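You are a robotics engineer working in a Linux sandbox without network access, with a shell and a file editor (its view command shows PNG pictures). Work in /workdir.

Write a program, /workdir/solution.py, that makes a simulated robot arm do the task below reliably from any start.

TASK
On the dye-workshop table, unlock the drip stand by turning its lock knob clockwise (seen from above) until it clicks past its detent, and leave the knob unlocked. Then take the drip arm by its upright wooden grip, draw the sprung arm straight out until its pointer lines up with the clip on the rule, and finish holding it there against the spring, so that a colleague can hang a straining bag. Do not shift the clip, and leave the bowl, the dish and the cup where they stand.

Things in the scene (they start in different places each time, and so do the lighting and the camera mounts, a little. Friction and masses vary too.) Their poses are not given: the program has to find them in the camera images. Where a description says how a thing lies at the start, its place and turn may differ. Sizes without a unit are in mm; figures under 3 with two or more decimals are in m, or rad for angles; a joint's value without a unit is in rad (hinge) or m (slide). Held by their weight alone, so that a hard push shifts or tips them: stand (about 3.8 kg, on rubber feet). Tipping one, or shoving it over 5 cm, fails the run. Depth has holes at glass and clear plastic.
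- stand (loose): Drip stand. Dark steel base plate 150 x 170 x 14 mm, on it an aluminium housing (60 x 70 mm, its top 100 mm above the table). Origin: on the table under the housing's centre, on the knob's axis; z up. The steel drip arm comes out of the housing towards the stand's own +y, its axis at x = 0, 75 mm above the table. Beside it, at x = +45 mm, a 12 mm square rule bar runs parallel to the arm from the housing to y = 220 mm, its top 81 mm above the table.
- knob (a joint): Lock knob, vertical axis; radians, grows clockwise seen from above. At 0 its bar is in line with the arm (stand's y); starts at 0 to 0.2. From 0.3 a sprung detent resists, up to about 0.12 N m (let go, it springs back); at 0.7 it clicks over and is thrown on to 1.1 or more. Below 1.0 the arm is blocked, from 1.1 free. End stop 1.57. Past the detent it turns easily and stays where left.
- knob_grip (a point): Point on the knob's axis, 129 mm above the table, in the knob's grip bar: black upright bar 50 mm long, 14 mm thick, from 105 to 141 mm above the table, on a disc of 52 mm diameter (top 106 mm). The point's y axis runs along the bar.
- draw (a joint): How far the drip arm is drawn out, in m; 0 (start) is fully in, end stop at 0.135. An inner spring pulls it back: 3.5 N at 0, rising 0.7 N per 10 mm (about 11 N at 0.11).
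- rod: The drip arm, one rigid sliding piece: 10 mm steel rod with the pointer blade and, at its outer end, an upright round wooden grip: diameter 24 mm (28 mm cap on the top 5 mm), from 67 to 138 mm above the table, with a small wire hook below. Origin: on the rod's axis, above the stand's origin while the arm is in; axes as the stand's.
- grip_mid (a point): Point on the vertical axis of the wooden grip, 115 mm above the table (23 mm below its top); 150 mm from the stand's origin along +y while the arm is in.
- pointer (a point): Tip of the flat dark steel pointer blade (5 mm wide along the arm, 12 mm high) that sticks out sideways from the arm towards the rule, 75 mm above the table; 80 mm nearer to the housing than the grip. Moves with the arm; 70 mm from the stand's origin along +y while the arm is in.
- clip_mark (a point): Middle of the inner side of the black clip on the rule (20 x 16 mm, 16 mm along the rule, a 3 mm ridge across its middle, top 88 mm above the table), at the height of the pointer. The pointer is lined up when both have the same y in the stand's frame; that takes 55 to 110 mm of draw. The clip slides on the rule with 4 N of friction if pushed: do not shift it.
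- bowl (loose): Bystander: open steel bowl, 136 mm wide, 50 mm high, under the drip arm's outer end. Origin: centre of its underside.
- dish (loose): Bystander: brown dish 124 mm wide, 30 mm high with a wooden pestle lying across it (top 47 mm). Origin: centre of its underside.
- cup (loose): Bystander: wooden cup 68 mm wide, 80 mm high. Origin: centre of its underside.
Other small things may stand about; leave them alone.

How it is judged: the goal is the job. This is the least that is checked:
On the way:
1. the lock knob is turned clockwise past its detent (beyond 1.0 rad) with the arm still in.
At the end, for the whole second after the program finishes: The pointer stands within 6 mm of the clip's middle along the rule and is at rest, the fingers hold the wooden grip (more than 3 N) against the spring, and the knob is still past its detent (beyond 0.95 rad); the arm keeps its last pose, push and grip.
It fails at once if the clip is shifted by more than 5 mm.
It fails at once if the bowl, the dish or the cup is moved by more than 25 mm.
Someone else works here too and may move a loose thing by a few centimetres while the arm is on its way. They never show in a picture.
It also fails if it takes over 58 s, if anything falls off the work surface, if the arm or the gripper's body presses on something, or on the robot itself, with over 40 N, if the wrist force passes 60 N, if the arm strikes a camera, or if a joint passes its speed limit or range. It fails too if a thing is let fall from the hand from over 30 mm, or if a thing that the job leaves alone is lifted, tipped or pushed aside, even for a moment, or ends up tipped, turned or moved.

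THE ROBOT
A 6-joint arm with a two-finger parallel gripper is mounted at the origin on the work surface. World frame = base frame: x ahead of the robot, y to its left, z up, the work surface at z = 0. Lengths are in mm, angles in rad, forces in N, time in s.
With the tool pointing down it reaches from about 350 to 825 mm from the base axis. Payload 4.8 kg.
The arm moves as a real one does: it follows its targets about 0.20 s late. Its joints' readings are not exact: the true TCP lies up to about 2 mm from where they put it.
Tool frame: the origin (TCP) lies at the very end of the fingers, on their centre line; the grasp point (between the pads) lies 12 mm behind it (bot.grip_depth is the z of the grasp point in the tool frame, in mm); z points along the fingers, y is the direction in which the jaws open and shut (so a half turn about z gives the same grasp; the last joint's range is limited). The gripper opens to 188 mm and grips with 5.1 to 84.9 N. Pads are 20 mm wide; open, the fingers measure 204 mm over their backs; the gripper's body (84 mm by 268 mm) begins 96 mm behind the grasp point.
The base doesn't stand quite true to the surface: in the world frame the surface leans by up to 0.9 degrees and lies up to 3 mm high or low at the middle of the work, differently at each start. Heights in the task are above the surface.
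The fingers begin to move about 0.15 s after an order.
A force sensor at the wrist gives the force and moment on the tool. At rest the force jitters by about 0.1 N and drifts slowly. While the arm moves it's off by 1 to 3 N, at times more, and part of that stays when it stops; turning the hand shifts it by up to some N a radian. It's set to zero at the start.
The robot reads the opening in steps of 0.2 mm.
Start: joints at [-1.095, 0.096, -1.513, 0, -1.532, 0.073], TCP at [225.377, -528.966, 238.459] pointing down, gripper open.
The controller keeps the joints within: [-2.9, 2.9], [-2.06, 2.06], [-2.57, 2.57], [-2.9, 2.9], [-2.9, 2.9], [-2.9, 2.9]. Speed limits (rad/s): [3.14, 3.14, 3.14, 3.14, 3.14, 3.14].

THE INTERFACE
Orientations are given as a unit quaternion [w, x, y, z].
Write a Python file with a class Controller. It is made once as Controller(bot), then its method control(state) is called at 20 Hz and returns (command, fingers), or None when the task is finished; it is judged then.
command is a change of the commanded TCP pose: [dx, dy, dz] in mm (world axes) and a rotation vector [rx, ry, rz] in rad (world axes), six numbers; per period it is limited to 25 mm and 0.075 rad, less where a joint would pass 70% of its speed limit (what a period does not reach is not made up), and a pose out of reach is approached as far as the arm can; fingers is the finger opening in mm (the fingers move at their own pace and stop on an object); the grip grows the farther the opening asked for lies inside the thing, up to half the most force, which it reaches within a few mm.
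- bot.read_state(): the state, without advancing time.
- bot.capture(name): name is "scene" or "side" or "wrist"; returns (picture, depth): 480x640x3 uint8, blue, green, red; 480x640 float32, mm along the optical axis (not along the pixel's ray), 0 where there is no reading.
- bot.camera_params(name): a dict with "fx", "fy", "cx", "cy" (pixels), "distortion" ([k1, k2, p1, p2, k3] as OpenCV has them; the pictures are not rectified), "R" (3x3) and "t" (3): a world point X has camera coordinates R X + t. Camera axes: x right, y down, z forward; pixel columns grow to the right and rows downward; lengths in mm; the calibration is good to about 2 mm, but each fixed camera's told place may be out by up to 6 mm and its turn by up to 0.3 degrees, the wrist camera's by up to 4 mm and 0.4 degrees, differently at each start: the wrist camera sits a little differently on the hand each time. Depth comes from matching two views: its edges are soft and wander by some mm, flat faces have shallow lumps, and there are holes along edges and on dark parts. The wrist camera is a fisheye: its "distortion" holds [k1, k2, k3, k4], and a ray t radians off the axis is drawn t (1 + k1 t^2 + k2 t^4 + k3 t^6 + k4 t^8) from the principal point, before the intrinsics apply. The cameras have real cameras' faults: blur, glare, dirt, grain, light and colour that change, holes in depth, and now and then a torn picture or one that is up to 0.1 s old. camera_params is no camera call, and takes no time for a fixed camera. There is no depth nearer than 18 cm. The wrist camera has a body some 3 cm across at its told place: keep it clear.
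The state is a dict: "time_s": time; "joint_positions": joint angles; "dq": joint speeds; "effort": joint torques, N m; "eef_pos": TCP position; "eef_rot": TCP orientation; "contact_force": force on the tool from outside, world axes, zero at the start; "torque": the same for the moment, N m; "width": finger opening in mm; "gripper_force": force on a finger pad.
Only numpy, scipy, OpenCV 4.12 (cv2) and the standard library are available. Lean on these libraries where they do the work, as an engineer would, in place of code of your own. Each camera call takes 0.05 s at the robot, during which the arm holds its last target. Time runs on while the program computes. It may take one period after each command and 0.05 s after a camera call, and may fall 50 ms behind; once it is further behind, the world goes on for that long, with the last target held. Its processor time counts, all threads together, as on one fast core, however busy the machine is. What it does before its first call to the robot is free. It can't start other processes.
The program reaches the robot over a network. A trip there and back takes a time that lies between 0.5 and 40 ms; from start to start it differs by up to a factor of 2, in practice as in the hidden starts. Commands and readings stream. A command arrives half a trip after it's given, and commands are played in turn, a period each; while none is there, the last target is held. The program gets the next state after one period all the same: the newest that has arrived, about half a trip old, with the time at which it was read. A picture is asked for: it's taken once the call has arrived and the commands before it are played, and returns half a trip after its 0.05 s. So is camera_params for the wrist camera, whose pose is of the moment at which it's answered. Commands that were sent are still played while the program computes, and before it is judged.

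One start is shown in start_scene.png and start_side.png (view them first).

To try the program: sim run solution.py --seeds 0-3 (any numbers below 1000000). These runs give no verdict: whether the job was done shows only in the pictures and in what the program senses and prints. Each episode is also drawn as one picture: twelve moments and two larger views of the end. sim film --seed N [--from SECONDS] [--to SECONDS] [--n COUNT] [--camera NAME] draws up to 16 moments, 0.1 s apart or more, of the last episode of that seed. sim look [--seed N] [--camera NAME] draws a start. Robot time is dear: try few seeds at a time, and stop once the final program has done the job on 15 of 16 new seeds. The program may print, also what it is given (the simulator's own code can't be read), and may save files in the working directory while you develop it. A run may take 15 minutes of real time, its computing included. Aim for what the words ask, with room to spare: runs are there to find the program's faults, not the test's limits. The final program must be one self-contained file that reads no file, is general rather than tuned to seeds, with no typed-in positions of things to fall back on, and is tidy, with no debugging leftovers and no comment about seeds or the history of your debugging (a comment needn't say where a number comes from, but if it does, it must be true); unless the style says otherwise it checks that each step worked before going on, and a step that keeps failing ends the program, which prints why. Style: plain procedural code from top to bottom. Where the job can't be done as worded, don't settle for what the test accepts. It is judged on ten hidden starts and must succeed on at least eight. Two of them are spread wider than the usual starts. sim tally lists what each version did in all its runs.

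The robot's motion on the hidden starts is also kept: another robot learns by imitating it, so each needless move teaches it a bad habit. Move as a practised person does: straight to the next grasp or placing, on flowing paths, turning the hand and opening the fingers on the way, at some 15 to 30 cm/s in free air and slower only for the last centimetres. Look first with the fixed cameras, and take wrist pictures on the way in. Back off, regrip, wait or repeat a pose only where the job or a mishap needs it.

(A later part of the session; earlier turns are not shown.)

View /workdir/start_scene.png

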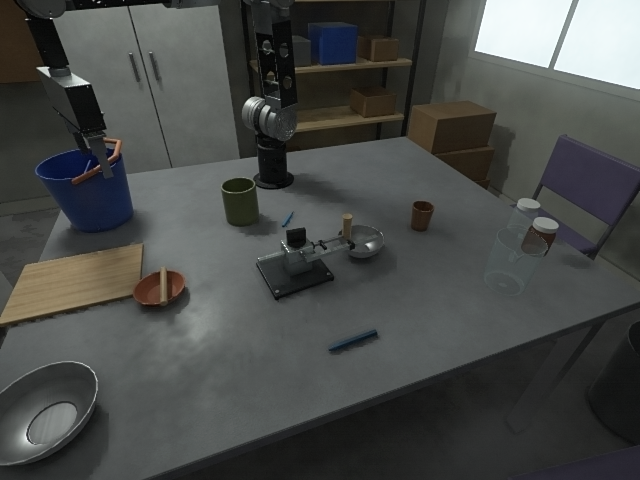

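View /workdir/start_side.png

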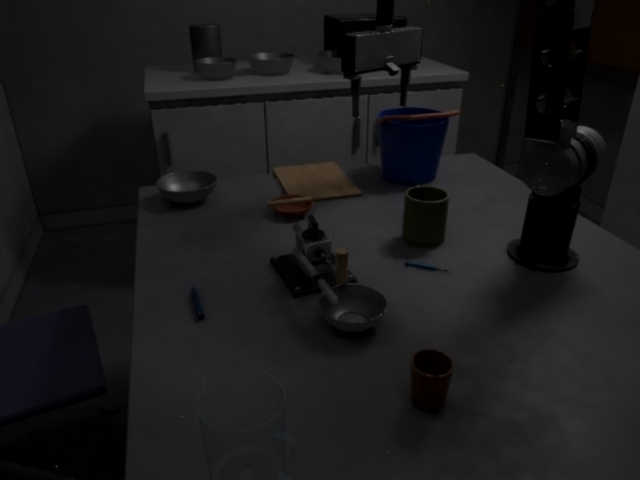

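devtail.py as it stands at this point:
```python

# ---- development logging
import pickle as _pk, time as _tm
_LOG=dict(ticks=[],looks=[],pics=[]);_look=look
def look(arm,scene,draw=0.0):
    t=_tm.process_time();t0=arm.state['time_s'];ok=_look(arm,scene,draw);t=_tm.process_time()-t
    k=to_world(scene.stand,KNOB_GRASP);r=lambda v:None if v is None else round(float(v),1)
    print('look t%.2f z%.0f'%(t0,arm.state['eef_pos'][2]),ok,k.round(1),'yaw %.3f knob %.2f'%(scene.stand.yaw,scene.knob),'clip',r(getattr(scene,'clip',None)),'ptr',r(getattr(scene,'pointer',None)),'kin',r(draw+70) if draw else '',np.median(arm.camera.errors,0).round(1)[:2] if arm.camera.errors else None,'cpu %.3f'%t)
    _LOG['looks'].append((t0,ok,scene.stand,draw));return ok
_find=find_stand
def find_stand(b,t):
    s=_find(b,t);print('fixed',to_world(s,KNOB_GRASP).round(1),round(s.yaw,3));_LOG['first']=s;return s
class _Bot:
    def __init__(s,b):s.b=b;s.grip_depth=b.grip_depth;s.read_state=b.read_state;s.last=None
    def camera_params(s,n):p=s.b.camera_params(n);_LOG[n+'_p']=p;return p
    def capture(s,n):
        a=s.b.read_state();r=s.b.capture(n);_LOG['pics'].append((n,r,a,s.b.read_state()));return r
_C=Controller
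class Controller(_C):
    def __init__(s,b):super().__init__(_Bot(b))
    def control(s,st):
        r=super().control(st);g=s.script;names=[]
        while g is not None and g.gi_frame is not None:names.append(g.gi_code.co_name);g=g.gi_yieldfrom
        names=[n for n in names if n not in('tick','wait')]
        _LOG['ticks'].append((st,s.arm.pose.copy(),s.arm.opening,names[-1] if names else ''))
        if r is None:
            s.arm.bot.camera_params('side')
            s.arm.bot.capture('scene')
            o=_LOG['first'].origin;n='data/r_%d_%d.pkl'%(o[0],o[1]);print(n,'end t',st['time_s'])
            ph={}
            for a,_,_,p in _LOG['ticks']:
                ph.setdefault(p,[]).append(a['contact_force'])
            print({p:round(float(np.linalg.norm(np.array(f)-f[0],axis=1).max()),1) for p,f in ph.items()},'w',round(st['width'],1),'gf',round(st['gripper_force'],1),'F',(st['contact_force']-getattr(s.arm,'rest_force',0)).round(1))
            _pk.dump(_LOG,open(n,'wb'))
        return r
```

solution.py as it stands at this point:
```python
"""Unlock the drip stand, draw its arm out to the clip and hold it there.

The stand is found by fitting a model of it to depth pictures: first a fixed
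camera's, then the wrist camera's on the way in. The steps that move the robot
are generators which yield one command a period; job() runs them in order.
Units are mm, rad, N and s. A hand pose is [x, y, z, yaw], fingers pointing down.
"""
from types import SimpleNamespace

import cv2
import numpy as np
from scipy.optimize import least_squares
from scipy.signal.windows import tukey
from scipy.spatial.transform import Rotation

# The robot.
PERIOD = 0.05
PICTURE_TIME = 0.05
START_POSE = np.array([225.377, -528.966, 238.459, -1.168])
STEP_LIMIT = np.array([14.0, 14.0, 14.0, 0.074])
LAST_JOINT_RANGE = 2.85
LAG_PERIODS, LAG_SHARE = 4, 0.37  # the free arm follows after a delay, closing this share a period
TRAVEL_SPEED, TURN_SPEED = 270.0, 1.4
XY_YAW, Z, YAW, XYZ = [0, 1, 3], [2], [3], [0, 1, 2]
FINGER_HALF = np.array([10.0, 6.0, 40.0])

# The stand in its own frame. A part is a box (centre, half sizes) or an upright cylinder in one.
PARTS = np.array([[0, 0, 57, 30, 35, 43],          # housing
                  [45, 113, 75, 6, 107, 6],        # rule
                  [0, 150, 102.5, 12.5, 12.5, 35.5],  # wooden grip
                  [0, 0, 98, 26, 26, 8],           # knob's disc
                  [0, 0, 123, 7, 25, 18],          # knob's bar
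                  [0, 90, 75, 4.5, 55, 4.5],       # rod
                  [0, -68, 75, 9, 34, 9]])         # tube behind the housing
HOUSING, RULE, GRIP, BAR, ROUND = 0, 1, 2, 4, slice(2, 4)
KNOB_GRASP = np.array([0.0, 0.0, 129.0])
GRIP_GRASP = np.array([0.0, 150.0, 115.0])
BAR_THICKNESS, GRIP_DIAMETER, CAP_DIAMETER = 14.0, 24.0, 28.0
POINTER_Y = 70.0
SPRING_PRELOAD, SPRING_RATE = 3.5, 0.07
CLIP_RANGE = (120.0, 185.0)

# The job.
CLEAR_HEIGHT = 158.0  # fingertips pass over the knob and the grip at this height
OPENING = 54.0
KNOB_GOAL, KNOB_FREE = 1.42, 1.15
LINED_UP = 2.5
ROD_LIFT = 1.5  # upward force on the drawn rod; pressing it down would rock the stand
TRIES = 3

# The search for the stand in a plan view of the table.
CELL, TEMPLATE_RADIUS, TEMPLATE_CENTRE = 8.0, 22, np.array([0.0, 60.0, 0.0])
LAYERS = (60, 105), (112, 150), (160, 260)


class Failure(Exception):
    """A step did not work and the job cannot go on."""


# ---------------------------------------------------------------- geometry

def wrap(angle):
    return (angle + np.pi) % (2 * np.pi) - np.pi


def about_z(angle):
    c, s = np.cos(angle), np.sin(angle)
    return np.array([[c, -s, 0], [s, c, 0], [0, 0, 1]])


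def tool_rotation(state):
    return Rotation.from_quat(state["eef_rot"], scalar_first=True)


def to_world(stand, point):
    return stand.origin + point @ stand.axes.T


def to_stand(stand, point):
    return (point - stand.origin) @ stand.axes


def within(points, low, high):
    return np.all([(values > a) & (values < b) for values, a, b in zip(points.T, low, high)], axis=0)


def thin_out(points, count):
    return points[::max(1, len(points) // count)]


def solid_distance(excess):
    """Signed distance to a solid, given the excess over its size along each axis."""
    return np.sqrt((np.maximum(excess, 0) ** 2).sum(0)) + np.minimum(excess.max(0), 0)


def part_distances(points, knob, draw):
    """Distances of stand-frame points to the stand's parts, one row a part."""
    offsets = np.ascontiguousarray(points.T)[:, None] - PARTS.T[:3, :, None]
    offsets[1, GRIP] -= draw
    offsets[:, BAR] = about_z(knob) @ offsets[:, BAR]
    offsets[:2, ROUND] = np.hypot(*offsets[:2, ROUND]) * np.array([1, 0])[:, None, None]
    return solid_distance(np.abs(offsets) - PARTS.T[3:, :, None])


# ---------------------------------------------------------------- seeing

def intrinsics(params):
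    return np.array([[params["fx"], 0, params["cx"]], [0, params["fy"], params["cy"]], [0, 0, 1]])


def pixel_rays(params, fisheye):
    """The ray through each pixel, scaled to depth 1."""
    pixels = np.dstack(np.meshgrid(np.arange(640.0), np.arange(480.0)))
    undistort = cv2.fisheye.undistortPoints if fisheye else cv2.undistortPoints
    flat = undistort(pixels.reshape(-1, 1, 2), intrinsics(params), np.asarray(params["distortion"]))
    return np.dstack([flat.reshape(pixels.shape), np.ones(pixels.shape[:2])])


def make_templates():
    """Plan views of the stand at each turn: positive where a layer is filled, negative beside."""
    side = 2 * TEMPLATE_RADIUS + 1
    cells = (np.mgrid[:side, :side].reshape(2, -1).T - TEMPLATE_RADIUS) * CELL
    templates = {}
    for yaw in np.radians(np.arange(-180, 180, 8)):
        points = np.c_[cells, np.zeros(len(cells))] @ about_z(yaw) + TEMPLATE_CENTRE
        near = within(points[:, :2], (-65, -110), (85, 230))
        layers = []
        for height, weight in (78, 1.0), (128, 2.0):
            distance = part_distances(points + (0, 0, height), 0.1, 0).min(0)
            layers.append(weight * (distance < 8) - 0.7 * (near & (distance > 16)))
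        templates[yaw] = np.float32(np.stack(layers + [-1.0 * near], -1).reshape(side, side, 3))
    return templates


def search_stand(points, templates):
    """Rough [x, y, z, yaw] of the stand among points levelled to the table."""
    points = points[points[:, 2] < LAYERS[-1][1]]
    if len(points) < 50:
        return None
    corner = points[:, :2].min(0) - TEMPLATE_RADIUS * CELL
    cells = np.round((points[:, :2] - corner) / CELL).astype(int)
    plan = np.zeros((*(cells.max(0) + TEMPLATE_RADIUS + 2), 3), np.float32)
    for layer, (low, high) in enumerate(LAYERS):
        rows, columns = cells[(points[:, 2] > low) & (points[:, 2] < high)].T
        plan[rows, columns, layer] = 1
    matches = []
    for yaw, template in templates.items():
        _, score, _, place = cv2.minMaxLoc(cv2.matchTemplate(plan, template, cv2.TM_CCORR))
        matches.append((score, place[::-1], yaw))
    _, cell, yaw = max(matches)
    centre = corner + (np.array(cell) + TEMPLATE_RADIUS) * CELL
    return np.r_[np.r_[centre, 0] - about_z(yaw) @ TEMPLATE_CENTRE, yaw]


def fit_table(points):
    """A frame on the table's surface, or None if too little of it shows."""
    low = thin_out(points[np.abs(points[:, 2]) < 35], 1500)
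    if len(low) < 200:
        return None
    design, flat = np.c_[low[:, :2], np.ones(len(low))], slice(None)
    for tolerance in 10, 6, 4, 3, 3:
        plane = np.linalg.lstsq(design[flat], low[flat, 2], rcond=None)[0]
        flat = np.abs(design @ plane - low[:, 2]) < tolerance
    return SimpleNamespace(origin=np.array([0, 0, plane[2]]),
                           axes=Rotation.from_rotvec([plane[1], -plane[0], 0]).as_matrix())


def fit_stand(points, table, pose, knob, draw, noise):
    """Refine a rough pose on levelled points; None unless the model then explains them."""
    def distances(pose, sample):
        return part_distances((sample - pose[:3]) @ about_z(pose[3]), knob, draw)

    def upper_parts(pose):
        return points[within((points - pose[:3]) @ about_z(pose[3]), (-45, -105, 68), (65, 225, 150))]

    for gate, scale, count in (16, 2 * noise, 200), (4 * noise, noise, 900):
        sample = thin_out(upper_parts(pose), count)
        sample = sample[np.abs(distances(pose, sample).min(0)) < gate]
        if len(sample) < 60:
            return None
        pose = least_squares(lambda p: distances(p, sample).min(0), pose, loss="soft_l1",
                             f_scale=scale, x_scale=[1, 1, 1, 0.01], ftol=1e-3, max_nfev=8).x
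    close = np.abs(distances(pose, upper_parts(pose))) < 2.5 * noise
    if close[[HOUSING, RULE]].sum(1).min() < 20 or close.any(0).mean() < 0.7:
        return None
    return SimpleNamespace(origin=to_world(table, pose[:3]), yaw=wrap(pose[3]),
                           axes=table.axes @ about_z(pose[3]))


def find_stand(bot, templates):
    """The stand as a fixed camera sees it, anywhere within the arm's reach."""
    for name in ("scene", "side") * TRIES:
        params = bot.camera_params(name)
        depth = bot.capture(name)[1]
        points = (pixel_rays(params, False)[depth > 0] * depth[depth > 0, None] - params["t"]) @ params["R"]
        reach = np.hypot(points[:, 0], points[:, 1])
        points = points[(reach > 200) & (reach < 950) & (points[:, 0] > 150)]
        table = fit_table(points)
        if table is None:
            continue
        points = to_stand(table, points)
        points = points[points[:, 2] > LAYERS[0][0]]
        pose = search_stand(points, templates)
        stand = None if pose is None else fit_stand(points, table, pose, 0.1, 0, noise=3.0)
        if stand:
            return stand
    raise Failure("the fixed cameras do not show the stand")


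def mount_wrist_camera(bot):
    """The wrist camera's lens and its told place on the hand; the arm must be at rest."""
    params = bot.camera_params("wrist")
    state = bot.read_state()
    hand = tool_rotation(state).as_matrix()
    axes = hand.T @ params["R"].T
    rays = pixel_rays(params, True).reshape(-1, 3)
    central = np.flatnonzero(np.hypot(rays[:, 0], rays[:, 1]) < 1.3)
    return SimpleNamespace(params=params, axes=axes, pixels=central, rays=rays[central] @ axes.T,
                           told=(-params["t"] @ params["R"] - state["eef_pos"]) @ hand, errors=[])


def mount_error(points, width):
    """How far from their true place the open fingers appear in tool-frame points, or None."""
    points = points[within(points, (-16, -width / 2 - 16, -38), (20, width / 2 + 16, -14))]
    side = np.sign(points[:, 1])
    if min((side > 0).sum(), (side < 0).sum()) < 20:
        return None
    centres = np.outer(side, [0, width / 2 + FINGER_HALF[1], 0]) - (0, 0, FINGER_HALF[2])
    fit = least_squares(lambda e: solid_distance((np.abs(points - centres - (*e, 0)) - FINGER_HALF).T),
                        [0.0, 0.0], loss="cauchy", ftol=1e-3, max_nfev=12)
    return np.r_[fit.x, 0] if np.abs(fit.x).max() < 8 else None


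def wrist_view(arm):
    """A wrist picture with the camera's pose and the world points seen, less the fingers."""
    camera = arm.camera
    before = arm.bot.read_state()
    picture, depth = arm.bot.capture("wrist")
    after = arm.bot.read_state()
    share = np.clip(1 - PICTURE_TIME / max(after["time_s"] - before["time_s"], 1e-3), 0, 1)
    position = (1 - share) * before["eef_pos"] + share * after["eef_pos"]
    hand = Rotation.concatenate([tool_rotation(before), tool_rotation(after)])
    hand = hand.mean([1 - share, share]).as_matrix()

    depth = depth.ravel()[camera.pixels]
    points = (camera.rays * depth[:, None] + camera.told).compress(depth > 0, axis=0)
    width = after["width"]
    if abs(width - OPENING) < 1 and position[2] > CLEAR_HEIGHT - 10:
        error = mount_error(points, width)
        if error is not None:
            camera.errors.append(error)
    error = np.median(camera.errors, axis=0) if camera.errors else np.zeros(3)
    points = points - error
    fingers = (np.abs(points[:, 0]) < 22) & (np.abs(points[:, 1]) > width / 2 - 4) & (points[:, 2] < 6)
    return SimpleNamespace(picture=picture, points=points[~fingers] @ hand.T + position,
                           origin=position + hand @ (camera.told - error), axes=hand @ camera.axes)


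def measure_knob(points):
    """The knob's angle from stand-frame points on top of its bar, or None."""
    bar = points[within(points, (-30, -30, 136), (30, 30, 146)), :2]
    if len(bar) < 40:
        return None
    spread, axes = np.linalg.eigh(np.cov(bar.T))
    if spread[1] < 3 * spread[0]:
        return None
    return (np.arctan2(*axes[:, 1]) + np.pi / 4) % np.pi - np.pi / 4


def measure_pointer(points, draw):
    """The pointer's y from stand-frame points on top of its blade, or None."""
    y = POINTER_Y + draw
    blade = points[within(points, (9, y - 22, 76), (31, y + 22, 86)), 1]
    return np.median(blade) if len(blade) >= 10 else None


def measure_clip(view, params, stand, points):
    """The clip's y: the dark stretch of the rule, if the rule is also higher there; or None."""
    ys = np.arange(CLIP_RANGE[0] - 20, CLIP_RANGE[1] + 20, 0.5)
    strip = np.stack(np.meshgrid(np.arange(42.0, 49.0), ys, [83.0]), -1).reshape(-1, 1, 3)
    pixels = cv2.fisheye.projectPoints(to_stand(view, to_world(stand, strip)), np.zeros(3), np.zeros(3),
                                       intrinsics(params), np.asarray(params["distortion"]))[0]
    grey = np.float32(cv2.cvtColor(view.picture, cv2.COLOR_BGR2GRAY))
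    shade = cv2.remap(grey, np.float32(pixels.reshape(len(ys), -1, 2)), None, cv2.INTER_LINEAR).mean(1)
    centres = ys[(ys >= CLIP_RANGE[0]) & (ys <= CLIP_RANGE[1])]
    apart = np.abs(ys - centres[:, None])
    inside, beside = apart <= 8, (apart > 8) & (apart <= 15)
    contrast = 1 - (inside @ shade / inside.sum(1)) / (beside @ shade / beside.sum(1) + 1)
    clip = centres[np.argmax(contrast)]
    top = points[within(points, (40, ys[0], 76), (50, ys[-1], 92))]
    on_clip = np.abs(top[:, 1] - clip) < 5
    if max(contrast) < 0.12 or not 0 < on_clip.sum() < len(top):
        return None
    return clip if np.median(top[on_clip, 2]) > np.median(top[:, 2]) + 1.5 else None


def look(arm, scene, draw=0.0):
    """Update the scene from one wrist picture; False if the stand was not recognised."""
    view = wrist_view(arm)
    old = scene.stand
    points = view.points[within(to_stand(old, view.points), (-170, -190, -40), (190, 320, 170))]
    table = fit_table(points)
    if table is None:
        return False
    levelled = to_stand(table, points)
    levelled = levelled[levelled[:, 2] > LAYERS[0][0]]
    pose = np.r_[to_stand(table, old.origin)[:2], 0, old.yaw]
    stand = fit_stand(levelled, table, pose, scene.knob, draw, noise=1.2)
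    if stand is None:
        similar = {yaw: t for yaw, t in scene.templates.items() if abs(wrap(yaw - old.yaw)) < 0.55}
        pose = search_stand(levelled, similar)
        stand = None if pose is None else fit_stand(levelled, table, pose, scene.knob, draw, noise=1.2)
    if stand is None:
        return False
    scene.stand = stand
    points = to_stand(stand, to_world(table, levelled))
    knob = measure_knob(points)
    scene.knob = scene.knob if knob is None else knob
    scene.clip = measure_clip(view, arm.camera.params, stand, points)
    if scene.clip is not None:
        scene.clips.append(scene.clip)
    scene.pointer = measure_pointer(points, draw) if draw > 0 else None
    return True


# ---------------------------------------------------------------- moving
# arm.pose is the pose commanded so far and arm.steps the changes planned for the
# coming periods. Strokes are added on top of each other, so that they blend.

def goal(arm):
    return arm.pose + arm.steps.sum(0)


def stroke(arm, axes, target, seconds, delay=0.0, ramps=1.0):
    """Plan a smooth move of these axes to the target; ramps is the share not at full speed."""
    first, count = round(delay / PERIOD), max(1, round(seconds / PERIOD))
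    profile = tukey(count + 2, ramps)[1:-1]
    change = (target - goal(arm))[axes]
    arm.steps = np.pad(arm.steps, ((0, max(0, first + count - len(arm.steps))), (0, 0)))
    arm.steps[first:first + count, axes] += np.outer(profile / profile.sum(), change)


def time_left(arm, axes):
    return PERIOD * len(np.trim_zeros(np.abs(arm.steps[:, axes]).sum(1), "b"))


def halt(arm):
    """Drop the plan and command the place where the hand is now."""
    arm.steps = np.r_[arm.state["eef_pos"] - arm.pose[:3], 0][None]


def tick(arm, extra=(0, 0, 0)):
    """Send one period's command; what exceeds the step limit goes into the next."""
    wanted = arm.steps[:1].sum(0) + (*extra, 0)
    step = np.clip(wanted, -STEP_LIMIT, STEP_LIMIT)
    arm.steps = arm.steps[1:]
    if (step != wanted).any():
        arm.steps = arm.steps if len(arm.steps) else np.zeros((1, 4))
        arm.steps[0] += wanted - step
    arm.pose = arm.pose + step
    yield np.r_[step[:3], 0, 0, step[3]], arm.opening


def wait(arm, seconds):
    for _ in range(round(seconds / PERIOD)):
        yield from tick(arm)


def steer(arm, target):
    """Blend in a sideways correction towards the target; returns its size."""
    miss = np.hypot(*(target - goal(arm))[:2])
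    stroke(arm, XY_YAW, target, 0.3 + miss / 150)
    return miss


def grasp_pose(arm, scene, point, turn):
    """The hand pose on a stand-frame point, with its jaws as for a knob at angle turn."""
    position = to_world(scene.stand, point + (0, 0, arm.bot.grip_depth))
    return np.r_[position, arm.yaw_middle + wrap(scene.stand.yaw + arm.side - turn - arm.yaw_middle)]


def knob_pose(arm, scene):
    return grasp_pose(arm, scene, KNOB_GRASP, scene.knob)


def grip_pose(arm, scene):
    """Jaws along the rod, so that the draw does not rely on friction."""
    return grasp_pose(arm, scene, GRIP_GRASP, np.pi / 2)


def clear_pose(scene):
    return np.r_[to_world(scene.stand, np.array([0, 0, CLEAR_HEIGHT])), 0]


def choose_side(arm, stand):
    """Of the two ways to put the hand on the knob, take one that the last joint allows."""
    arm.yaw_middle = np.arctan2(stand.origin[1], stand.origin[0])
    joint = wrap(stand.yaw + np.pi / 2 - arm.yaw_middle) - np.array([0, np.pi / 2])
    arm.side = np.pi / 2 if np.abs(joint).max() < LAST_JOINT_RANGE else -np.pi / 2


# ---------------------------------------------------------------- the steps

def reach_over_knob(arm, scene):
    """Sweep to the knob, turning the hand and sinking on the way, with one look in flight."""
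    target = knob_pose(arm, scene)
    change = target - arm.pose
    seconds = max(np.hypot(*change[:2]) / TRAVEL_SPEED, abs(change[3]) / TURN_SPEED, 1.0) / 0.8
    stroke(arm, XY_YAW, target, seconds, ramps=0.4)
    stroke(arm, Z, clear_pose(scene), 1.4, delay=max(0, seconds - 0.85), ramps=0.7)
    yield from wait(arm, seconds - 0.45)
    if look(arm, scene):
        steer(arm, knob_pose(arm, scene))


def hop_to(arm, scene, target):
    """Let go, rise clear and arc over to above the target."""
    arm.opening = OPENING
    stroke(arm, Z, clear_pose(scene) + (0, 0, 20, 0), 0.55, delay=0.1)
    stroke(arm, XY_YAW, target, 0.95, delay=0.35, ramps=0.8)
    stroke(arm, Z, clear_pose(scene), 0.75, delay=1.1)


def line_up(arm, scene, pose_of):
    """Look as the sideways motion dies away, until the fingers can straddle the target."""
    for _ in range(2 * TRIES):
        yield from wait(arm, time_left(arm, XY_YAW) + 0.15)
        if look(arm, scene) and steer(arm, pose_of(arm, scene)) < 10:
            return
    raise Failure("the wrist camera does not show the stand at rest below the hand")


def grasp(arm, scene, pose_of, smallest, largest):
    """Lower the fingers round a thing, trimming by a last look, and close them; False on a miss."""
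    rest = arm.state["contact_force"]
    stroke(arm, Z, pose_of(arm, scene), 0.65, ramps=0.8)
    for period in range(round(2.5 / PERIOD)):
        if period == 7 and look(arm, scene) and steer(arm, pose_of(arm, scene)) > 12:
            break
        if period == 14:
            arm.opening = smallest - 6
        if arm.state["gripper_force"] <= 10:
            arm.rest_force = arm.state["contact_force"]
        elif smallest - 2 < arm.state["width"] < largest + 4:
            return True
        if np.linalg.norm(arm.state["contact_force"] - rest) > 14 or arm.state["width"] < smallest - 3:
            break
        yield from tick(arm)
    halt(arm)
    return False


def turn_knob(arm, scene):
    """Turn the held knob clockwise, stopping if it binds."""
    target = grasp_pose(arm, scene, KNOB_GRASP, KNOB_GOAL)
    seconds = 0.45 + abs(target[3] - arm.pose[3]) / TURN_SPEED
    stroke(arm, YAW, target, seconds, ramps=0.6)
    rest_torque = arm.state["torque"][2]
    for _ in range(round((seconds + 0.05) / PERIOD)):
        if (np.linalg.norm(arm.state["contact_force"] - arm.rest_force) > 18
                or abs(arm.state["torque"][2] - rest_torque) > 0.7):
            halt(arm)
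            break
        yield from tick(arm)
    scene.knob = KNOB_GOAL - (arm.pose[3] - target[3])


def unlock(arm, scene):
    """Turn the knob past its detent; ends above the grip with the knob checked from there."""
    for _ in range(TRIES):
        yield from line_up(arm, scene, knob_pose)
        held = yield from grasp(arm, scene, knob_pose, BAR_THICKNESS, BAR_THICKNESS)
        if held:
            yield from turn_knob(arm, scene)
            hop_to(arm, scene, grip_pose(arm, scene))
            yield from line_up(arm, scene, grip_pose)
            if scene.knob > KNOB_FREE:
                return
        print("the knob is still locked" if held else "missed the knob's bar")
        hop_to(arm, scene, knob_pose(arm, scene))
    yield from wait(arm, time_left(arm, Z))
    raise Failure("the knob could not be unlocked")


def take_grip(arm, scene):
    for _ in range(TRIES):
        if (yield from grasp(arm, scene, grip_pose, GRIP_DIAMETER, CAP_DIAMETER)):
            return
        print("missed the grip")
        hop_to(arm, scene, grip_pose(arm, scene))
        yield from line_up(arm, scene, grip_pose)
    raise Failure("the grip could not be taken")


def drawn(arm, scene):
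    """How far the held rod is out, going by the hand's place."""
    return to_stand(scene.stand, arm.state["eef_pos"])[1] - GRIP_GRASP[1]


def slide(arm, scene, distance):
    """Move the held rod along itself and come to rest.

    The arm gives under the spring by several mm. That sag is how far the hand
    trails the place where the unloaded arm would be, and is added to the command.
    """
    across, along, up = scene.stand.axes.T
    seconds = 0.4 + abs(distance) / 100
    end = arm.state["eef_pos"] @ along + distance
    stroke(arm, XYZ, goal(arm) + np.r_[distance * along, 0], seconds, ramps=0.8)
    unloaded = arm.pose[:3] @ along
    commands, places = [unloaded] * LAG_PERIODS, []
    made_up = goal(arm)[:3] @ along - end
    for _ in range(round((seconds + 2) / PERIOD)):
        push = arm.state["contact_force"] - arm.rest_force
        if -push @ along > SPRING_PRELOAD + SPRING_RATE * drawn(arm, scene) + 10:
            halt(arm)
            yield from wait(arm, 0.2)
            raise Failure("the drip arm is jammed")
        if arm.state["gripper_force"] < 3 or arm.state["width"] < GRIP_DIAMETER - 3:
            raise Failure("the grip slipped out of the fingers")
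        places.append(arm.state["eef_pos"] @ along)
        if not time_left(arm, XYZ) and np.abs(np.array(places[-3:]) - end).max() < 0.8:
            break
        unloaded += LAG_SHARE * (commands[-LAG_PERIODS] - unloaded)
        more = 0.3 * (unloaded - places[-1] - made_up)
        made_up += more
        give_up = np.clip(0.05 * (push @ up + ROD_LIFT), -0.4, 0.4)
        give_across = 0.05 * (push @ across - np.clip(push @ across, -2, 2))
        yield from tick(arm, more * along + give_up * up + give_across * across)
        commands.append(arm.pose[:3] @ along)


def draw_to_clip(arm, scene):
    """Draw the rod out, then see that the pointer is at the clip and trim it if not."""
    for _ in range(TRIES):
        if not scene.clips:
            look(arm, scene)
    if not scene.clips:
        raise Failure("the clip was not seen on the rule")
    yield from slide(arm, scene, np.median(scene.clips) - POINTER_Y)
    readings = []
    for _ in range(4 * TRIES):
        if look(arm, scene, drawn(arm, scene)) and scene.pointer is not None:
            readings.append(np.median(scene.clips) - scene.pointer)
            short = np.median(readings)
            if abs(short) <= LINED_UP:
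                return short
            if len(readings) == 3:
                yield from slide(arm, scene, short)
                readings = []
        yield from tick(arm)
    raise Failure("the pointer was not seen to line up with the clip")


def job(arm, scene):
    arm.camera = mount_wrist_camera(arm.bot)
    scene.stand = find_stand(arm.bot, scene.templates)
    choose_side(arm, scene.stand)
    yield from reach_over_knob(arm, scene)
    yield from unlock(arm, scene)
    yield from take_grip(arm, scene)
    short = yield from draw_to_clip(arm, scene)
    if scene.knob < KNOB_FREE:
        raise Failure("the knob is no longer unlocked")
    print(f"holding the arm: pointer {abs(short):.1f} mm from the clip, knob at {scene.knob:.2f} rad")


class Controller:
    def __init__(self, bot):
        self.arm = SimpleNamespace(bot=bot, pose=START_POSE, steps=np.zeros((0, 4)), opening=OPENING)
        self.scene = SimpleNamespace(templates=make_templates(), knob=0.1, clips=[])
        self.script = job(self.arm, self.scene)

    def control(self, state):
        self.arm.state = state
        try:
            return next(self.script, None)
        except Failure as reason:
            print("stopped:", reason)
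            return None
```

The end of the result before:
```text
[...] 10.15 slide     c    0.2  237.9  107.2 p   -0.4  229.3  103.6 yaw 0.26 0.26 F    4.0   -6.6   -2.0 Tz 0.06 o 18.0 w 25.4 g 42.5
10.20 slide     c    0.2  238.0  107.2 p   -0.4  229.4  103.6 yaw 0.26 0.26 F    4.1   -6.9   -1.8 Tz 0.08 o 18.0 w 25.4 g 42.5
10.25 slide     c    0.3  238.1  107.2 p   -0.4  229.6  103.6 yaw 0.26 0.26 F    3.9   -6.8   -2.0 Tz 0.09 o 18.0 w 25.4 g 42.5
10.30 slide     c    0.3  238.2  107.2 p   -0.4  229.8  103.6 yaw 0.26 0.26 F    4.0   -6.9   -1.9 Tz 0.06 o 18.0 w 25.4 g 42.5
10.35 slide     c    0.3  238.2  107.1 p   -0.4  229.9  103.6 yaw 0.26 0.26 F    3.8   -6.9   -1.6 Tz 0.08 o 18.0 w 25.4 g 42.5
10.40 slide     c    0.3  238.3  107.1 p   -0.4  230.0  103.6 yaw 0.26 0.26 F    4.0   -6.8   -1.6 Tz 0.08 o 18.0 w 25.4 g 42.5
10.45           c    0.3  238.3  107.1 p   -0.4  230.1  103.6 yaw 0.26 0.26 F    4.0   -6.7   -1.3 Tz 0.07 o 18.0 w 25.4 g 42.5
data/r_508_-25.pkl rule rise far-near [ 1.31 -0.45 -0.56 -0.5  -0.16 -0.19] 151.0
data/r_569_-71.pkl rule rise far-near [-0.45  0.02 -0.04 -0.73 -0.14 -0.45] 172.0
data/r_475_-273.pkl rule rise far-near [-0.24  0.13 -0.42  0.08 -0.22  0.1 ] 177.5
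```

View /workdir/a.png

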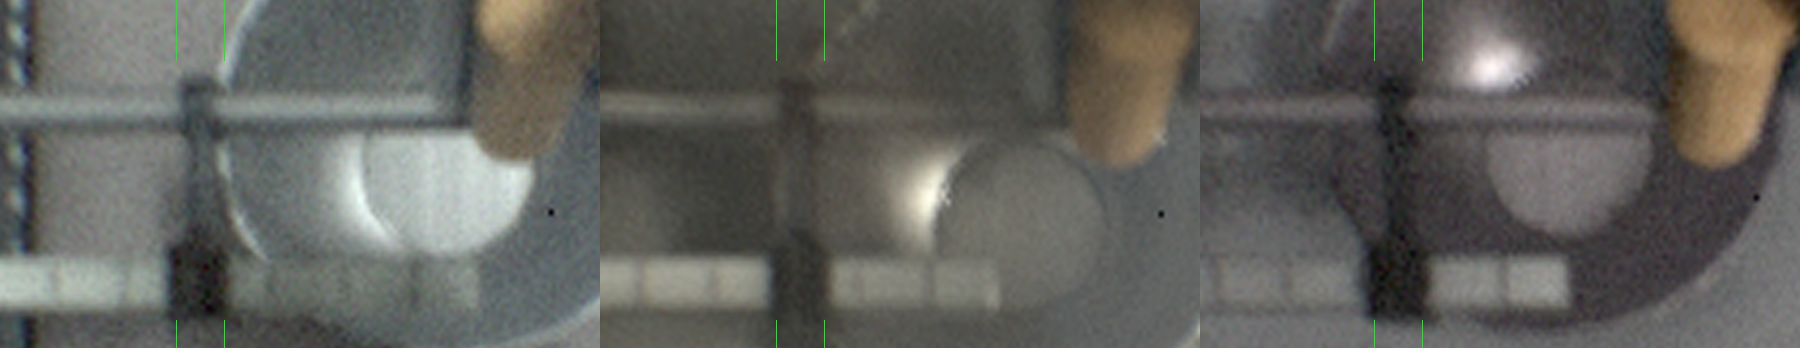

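```bash
cd /workdir; cat > chk2.py <<'E'
import pickle,sys,glob,time,cv2,numpy as np,solution as S
from types import SimpleNamespace as N
cv2.setNumThreads(1)
np.set_printoptions(suppress=True,precision=2,linewidth=200)
class B:
    def camera_params(s,n):return s.p
    def capture(s,n):s.st=s.st2;return s.im
    def read_state(s):return s.st
T=S.make_templates();rng=np.random.default_rng(0);bad=0;n_=0;ts=[];ims=[]
for f in sys.argv[1:]:
    L=pickle.load(open(f,'rb'));b=B();b.p=L['wrist_p'];b.st=L['ticks'][0][0];arm=N(bot=b,camera=S.mount_wrist_camera(b))
    W=[p for p in L['pics'] if p[0]=='wrist'];o=[];row=[]
    for i,((n,im,a,c),(t,ok,st,draw)) in enumerate(zip(W,L['looks'])):
        b.st,b.st2,b.im=a,c,im;v=S.wrist_view(arm);Q=S.to_stand(st,v.points)
        cap=Q[S.within(Q,(-18,130,135),(18,170,142))]
        if not draw:o.append((S.measure_pointer(Q,0) or np.nan,cap[:,1].mean()))
        if i<3:
            m=np.zeros((320,320,3),'u1')
            for q in Q[S.within(Q,(-39,-39,108),(39,39,150))]:cv2.circle(m,(int(q[1]*4+160),int(q[0]*4+160)),2,(0,0,255) if q[2]>136 else (90,90,90),-1)
            row.append(m)
        if i>4:continue
        for k in range(8):
            an=rng.uniform(0,7);r=rng.uniform(15,65);dy=rng.uniform(-.3,.3)
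            sc=N(templates=T,knob=.1 if i<3 else 1.42,knobs=[],clips=[],stand=N(origin=st.origin+(r*np.cos(an),r*np.sin(an),0),yaw=st.yaw+dy,axes=st.axes@S.about_z(dy)))
            b.st=a;t0=time.process_time();ok=S.look(arm,sc);ts.append(time.process_time()-t0);n_+=1
            e=np.linalg.norm(S.to_world(sc.stand,S.KNOB_GRASP)-S.to_world(st,S.KNOB_GRASP))
            if not ok or e>1.5:print('  bad',i,ok,round(e,1),round(r),round(dy,2),round(sc.stand.yaw-st.yaw,3));bad+=1
    ims.append(np.hstack(row));print(f,np.array(o).T)
print(bad,n_,np.percentile(ts,[50,90,100]));cv2.imwrite('b.png',np.vstack(ims))
E
OMP_NUM_THREADS=1 python3 chk2.py data/r_*.pkl
```

View /workdir/b.png

```text
  bad 1 True 2.5 44 -0.11 -0.012
data/r_475_-273.pkl [[   nan    nan  69.89  71.04  70.93]
 [148.59 148.5  148.51 150.16 149.54]]
  bad 1 True 4.5 36 0.2 -0.007
  bad 4 True 5.4 40 -0.2 -0.006
data/r_508_-25.pkl [[   nan  69.88  70.41  71.44  71.3 ]
 [147.68 150.   149.27 150.86 151.23]]
data/r_548_-267.pkl [[   nan    nan  71.08  70.72  72.13]
 [146.3  148.37 148.85 149.87 149.93]]
  bad 2 True 2.1 44 0.28 0.01
data/r_569_-71.pkl [[   nan    nan  70.47  70.98  70.85]
 [147.09 148.88 149.2  149.92 150.45]]
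4 160 [0.07 0.08 0.12]
```

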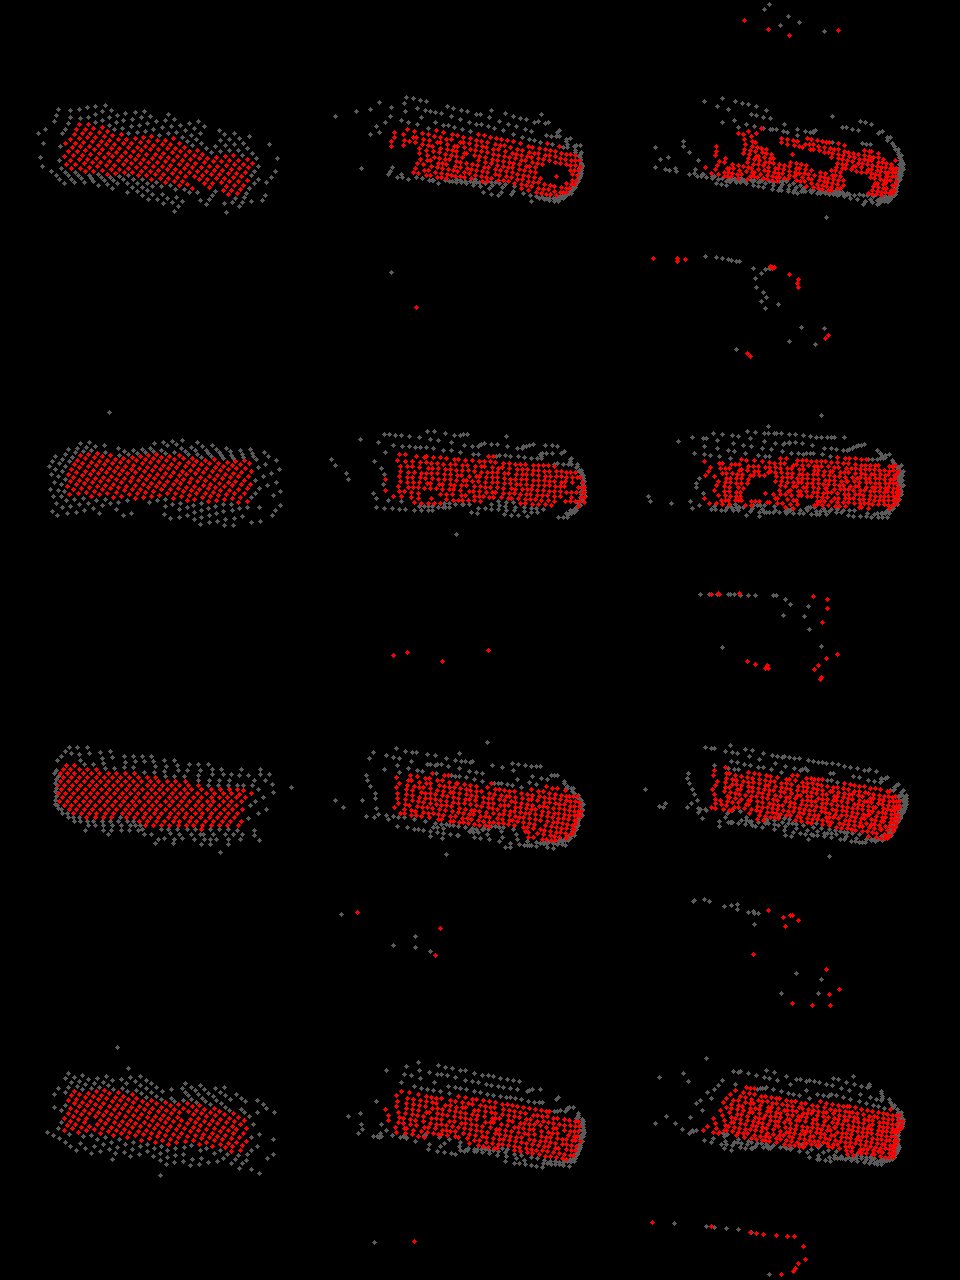

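```bash
cd /workdir; python3 - <<'E'
s=open('solution.py').read()
def rep(a,b):
    global s
    assert a in s,a
    s=s.replace(a,b)
rep('''    if len(bar) < 40:
        return None
    spread, axes = np.linalg.eigh(np.cov(bar.T))
    if spread[1] < 3 * spread[0]:
        return None
''','''    for _ in range(2):
        if len(bar) < 40:
            return None
        spread, axes = np.linalg.eigh(np.cov(bar.T))
        bar = bar[np.abs(bar @ axes[:, 0]) < BAR_THICKNESS]
    if spread[1] < 3 * spread[0]:
        return None
''')
rep('return np.median(blade) if','return np.median(blade) - POINTER_BIAS if')
rep('POINTER_Y = 70.0\n','POINTER_Y = 70.0\nPOINTER_BIAS = 1.3  # depth shows the blade\'s near face and blurs its far edge away\n')
rep('ROD_LIFT =','DRAW_ALLOWANCE = 1.0  # the rod ends about this much short of the planned draw\nROD_LIFT =')
rep('np.median(scene.clips) - POINTER_Y)','np.median(scene.clips) - POINTER_Y + DRAW_ALLOWANCE)')
rep('readings.append(np.median(scene.clips) - scene.pointer)','readings.append(scene.clips[-1] - scene.pointer)')
rep('''    scene.clip = measure_clip(view, arm.camera.params, stand, points)
    if scene.clip is not None:
        scene.clips.append(scene.clip)''','''    clip = measure_clip(view, arm.camera.params, stand, points)
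    if clip is not None:
        scene.clips.append(clip)''')
rep('TUBE' if 0 else 'knob=0.1, clips=[])','knob=KNOB_START, clips=[],\n                                     stand=None, pointer=None)')
rep('pose, 0.1, 0, noise=3.0','pose, KNOB_START, 0, noise=3.0');rep('(0, 0, height), 0.1, 0)','(0, 0, height), KNOB_START, 0)')
rep('KNOB_GOAL, KNOB_FREE = 1.42, 1.15','KNOB_START, KNOB_FREE, KNOB_GOAL = 0.1, 1.15, 1.42')
open('solution.py','w').write(s)
s=open('devtail.py').read()
rep("t=_tm.process_time();t0","n0=len(scene.clips);t=_tm.process_time();t0")
rep("r(getattr(scene,'clip',None))","r(scene.clips[-1] if len(scene.clips)>n0 else None)")
rep("            _pk.dump","            f=np.array([a['contact_force']-s.arm.rest_force for a,_,_,p in _LOG['ticks'] if p=='slide'] or [[0,0,0]]);print('slide Fz',f[:,2].min().round(1),f[:,2].max().round(1),'q6',np.ptp([0])+min(a['joint_positions'][5] for a,_,_,_ in _LOG['ticks']).round(2))\n            _pk.dump")
open('devtail.py','w').write(s)
E
mkdir -p old; mv data/r_* old/; cat solution.py devtail.py > dev.py; sim run dev.py --seeds 10-15 | grep -v drawn
```

```text
seed 10: ran (11.97 s, 0.15 s of it while the program computed)
  peaks (forces smoothed over 0.04 s; joint_speed as a share of its limit): {'wrist_N': 14.0, 'joint_speed': 0.5}
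  printed:
    fixed [554.8 -45.2 132. ] -0.238
    look t2.48 z236 True [550.8 -44.  130.6] yaw -0.264 knob 0.15 clip 175.5 ptr None kin  [-2.9 -3. ] cpu 0.062
    look t3.17 z196 True [548.8 -46.2 130.7] yaw -0.266 knob 0.21 clip 175.5 ptr None kin  [-2.9 -3. ] cpu 0.063
    look t3.59 z162 True [549.5 -46.4 130.6] yaw -0.265 knob 0.17 clip 175.5 ptr None kin  [-2.8 -3. ] cpu 0.057
    look t7.27 z180 True [548.2 -46.7 130.3] yaw -0.262 knob 1.43 clip 176.5 ptr None kin  [-2.8 -3. ] cpu 0.071
    look t7.69 z159 True [548.7 -46.6 130.2] yaw -0.263 knob 1.41 clip 176.0 ptr None kin  [-2.8 -3. ] cpu 0.058
    look t10.52 z106 True [547.8 -46.  130.1] yaw -0.263 knob 1.41 clip 176.5 ptr 175.0 kin 175.3 [-2.8 -3. ] cpu 0.046
    holding the arm: pointer 1.5 mm from the clip, knob at 1.41 rad
    data/r_553_-44.pkl end t 10.5167
    {'reach_over_knob': 2.2, 'line_up': 7.2, 'grasp': 2.9, 'turn_knob': 3.0, 'slide': 10.1, '': 0.0} w 25.4 gf 42.5 F [ -5.2 -10.2  -2. ]
    slide Fz -2.0 11.7 q6 -1.16
seed 11: ran (12.19 s, 0.14 s of it while the program computed)
  peaks (forces smoothed over 0.04 s; joint_speed as a share of its limit): {'wrist_N': 10.94, 'joint_speed': 0.51}
  printed:
    fixed [539.7 -17.4 129.5] -0.317
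    look t2.57 z235 True [542.  -13.2 125.5] yaw -0.346 knob 0.02 clip 167.0 ptr None kin  [-3.6  0.9] cpu 0.055
    look t3.23 z194 True [539.7 -13.8 125.6] yaw -0.347 knob 0.03 clip 169.0 ptr None kin  [-3.8  0.7] cpu 0.059
    look t3.65 z159 True [540.2 -13.5 125.8] yaw -0.348 knob 0.03 clip 168.0 ptr None kin  [-3.9  0.9] cpu 0.059
    look t7.42 z175 True [538.  -14.  126.8] yaw -0.341 knob 1.39 clip 168.5 ptr None kin  [-3.9  0.9] cpu 0.086
    look t7.83 z154 True [538.  -14.2 126.7] yaw -0.341 knob 1.40 clip 169.5 ptr None kin  [-3.9  0.9] cpu 0.054
    look t10.75 z100 True [536.7 -13.2 127.5] yaw -0.349 knob 1.40 clip 169.5 ptr 170.1 kin 169.9 [-3.9  0.9] cpu 0.051
    holding the arm: pointer 0.6 mm from the clip, knob at 1.40 rad
    data/r_540_-18.pkl end t 10.75
    {'reach_over_knob': 2.6, 'line_up': 4.2, 'grasp': 2.2, 'turn_knob': 3.2, 'slide': 10.6, '': 0.0} w 25.4 gf 42.5 F [-5.3 -9.3 -1.7]
    slide Fz -1.8 9.8 q6 -1.15
seed 12: ran (11.6 s, 0.14 s of it while the program computed)
  peaks (forces smoothed over 0.04 s; joint_speed as a share of its limit): {'wrist_N': 10.08, 'joint_speed': 0.5}
  printed:
    fixed [463.5 -41.3 122.2] -0.237
    look t2.28 z239 True [464.  -39.3 134.1] yaw -0.234 knob 0.11 clip 149.5 ptr None kin  [ 0.5 -1.2] cpu 0.051
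    look t2.97 z190 True [462.4 -42.6 133.4] yaw -0.252 knob 0.13 clip 149.5 ptr None kin  [ 0.6 -1.2] cpu 0.050
    look t3.40 z154 True [462.6 -42.9 134.2] yaw -0.249 knob 0.10 clip 150.0 ptr None kin  [ 0.6 -1.2] cpu 0.056
    look t7.12 z183 True [460.2 -43.1 133.8] yaw -0.247 knob 1.40 clip 150.0 ptr None kin  [ 0.6 -1.2] cpu 0.058
    look t7.55 z162 True [460.6 -43.1 132.5] yaw -0.247 knob 1.42 clip 150.0 ptr None kin  [ 0.6 -1.3] cpu 0.053
    look t10.13 z108 True [459.9 -42.9 133.6] yaw -0.248 knob 1.42 clip 150.5 ptr 149.6 kin 150.5 [ 0.6 -1.3] cpu 0.044
    holding the arm: pointer 0.9 mm from the clip, knob at 1.42 rad
    data/r_465_-42.pkl end t 10.1333
    {'reach_over_knob': 3.8, 'line_up': 8.9, 'grasp': 2.2, 'turn_knob': 3.8, 'slide': 9.9, '': 0.0} w 25.4 gf 42.5 F [-1.8 -8.9 -1.8]
    slide Fz -1.8 10.1 q6 -1.22
seed 13: ran (11.44 s, 0.14 s of it while the program computed)
  peaks (forces smoothed over 0.04 s; joint_speed as a share of its limit): {'wrist_N': 11.02, 'joint_speed': 0.49}
  printed:
    fixed [ 585.8 -155.2  128.7] -0.17
    look t2.17 z238 True [ 590.  -154.8  133.9] yaw -0.202 knob 0.19 clip 144.5 ptr None kin  [0.4 1.4] cpu 0.058
    look t2.83 z193 True [ 588.5 -155.5  133. ] yaw -0.199 knob 0.18 clip 147.0 ptr None kin  [0.4 1.5] cpu 0.073
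    look t3.25 z159 True [ 588.3 -155.1  133. ] yaw -0.196 knob 0.17 clip 146.5 ptr None kin  [0.3 1.6] cpu 0.063
    look t6.92 z183 True [ 586.  -154.8  133.5] yaw -0.195 knob 1.41 clip 147.0 ptr None kin  [0.3 1.7] cpu 0.056
    look t7.33 z160 True [ 586.4 -154.8  133.4] yaw -0.190 knob 1.41 clip 147.0 ptr None kin  [0.3 1.6] cpu 0.054
    look t10.00 z109 True [ 585.4 -153.9  133.5] yaw -0.195 knob 1.41 clip 148.0 ptr 146.4 kin 147.2 [0.3 1.6] cpu 0.049
    holding the arm: pointer 1.6 mm from the clip, knob at 1.41 rad
    data/r_584_-154.pkl end t 10.0
    {'reach_over_knob': 3.3, 'line_up': 4.8, 'grasp': 1.9, 'turn_knob': 2.0, 'slide': 10.4, '': 0.0} w 25.4 gf 42.5 F [-2.1 -8.6 -1.3]
    slide Fz -1.4 9.5 q6 -1.39
seed 14: ran (11.71 s, 0.13 s of it while the program computed)
  peaks (forces smoothed over 0.04 s; joint_speed as a share of its limit): {'wrist_N': 9.55, 'joint_speed': 0.5}
  printed:
    fixed [ 530.6 -148.1  127.5] 0.224
    look t2.33 z236 True [ 537.  -150.3  130.2] yaw 0.194 knob 0.09 clip 153.5 ptr None kin  [-2.1 -0. ] cpu 0.057
    look t3.01 z194 True [ 535.4 -150.7  129.4] yaw 0.193 knob 0.07 clip 153.0 ptr None kin  [-2.4  0. ] cpu 0.067
    look t3.44 z158 True [ 535.5 -151.   129.6] yaw 0.196 knob 0.09 clip 152.5 ptr None kin  [-2.4  0. ] cpu 0.067
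    look t7.17 z180 True [ 534.  -152.6  129.3] yaw 0.197 knob 1.40 clip 153.5 ptr None kin  [-2.3  0.1] cpu 0.054
    look t7.61 z159 True [ 533.8 -152.9  128.6] yaw 0.195 knob 1.38 clip 153.5 ptr None kin  [-2.3  0.1] cpu 0.055
    look t10.24 z104 True [ 533.  -153.5  129.8] yaw 0.193 knob 1.38 clip 154.0 ptr 154.2 kin 154.2 [-2.3  0.1] cpu 0.065
    holding the arm: pointer 0.2 mm from the clip, knob at 1.38 rad
    data/r_531_-148.pkl end t 10.2417
    {'reach_over_knob': 1.7, 'line_up': 7.7, 'grasp': 2.0, 'turn_knob': 3.4, 'slide': 10.6, '': 0.0} w 25.4 gf 42.5 F [ 2.5 -9.8 -1.2]
    slide Fz -3.3 8.5 q6 -1.89
seed 15: ran (12.34 s, 0.13 s of it while the program computed)
  peaks (forces smoothed over 0.04 s; joint_speed as a share of its limit): {'wrist_N': 11.52, 'joint_speed': 0.53}
  printed:
    fixed [565.7  13.6 123.1] -0.302
    look t2.73 z235 True [566.   14.4 132.1] yaw -0.335 knob 0.01 clip 173.0 ptr None kin  [ 0.3 -3.9] cpu 0.059
    look t3.41 z191 True [564.8  12.5 131.6] yaw -0.333 knob 0.06 clip 172.5 ptr None kin  [ 0.2 -3.9] cpu 0.059
    look t3.84 z155 True [564.6  12.6 132.6] yaw -0.338 knob 0.00 clip 173.0 ptr None kin  [ 0.3 -3.9] cpu 0.055
    look t7.62 z182 True [563.6  13.5 132.3] yaw -0.335 knob 1.43 clip 173.0 ptr None kin  [ 0.2 -4.1] cpu 0.077
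    look t8.04 z162 True [564.   14.  131.3] yaw -0.332 knob 1.39 clip 173.0 ptr None kin  [ 0.3 -3.9] cpu 0.052
    look t10.88 z110 True [563.8  15.4 132. ] yaw -0.337 knob 1.39 clip 173.0 ptr 171.9 kin 171.8 [ 0.3 -3.9] cpu 0.055
    holding the arm: pointer 1.1 mm from the clip, knob at 1.39 rad
    data/r_566_15.pkl end t 10.875
    {'reach_over_knob': 3.5, 'line_up': 6.7, 'grasp': 2.5, 'turn_knob': 5.1, 'slide': 13.5, '': 0.0} w 25.4 gf 42.5 F [-5.2 -9.6 -1.9]
    slide Fz -2.0 11.8 q6 -1.13
6 run
```

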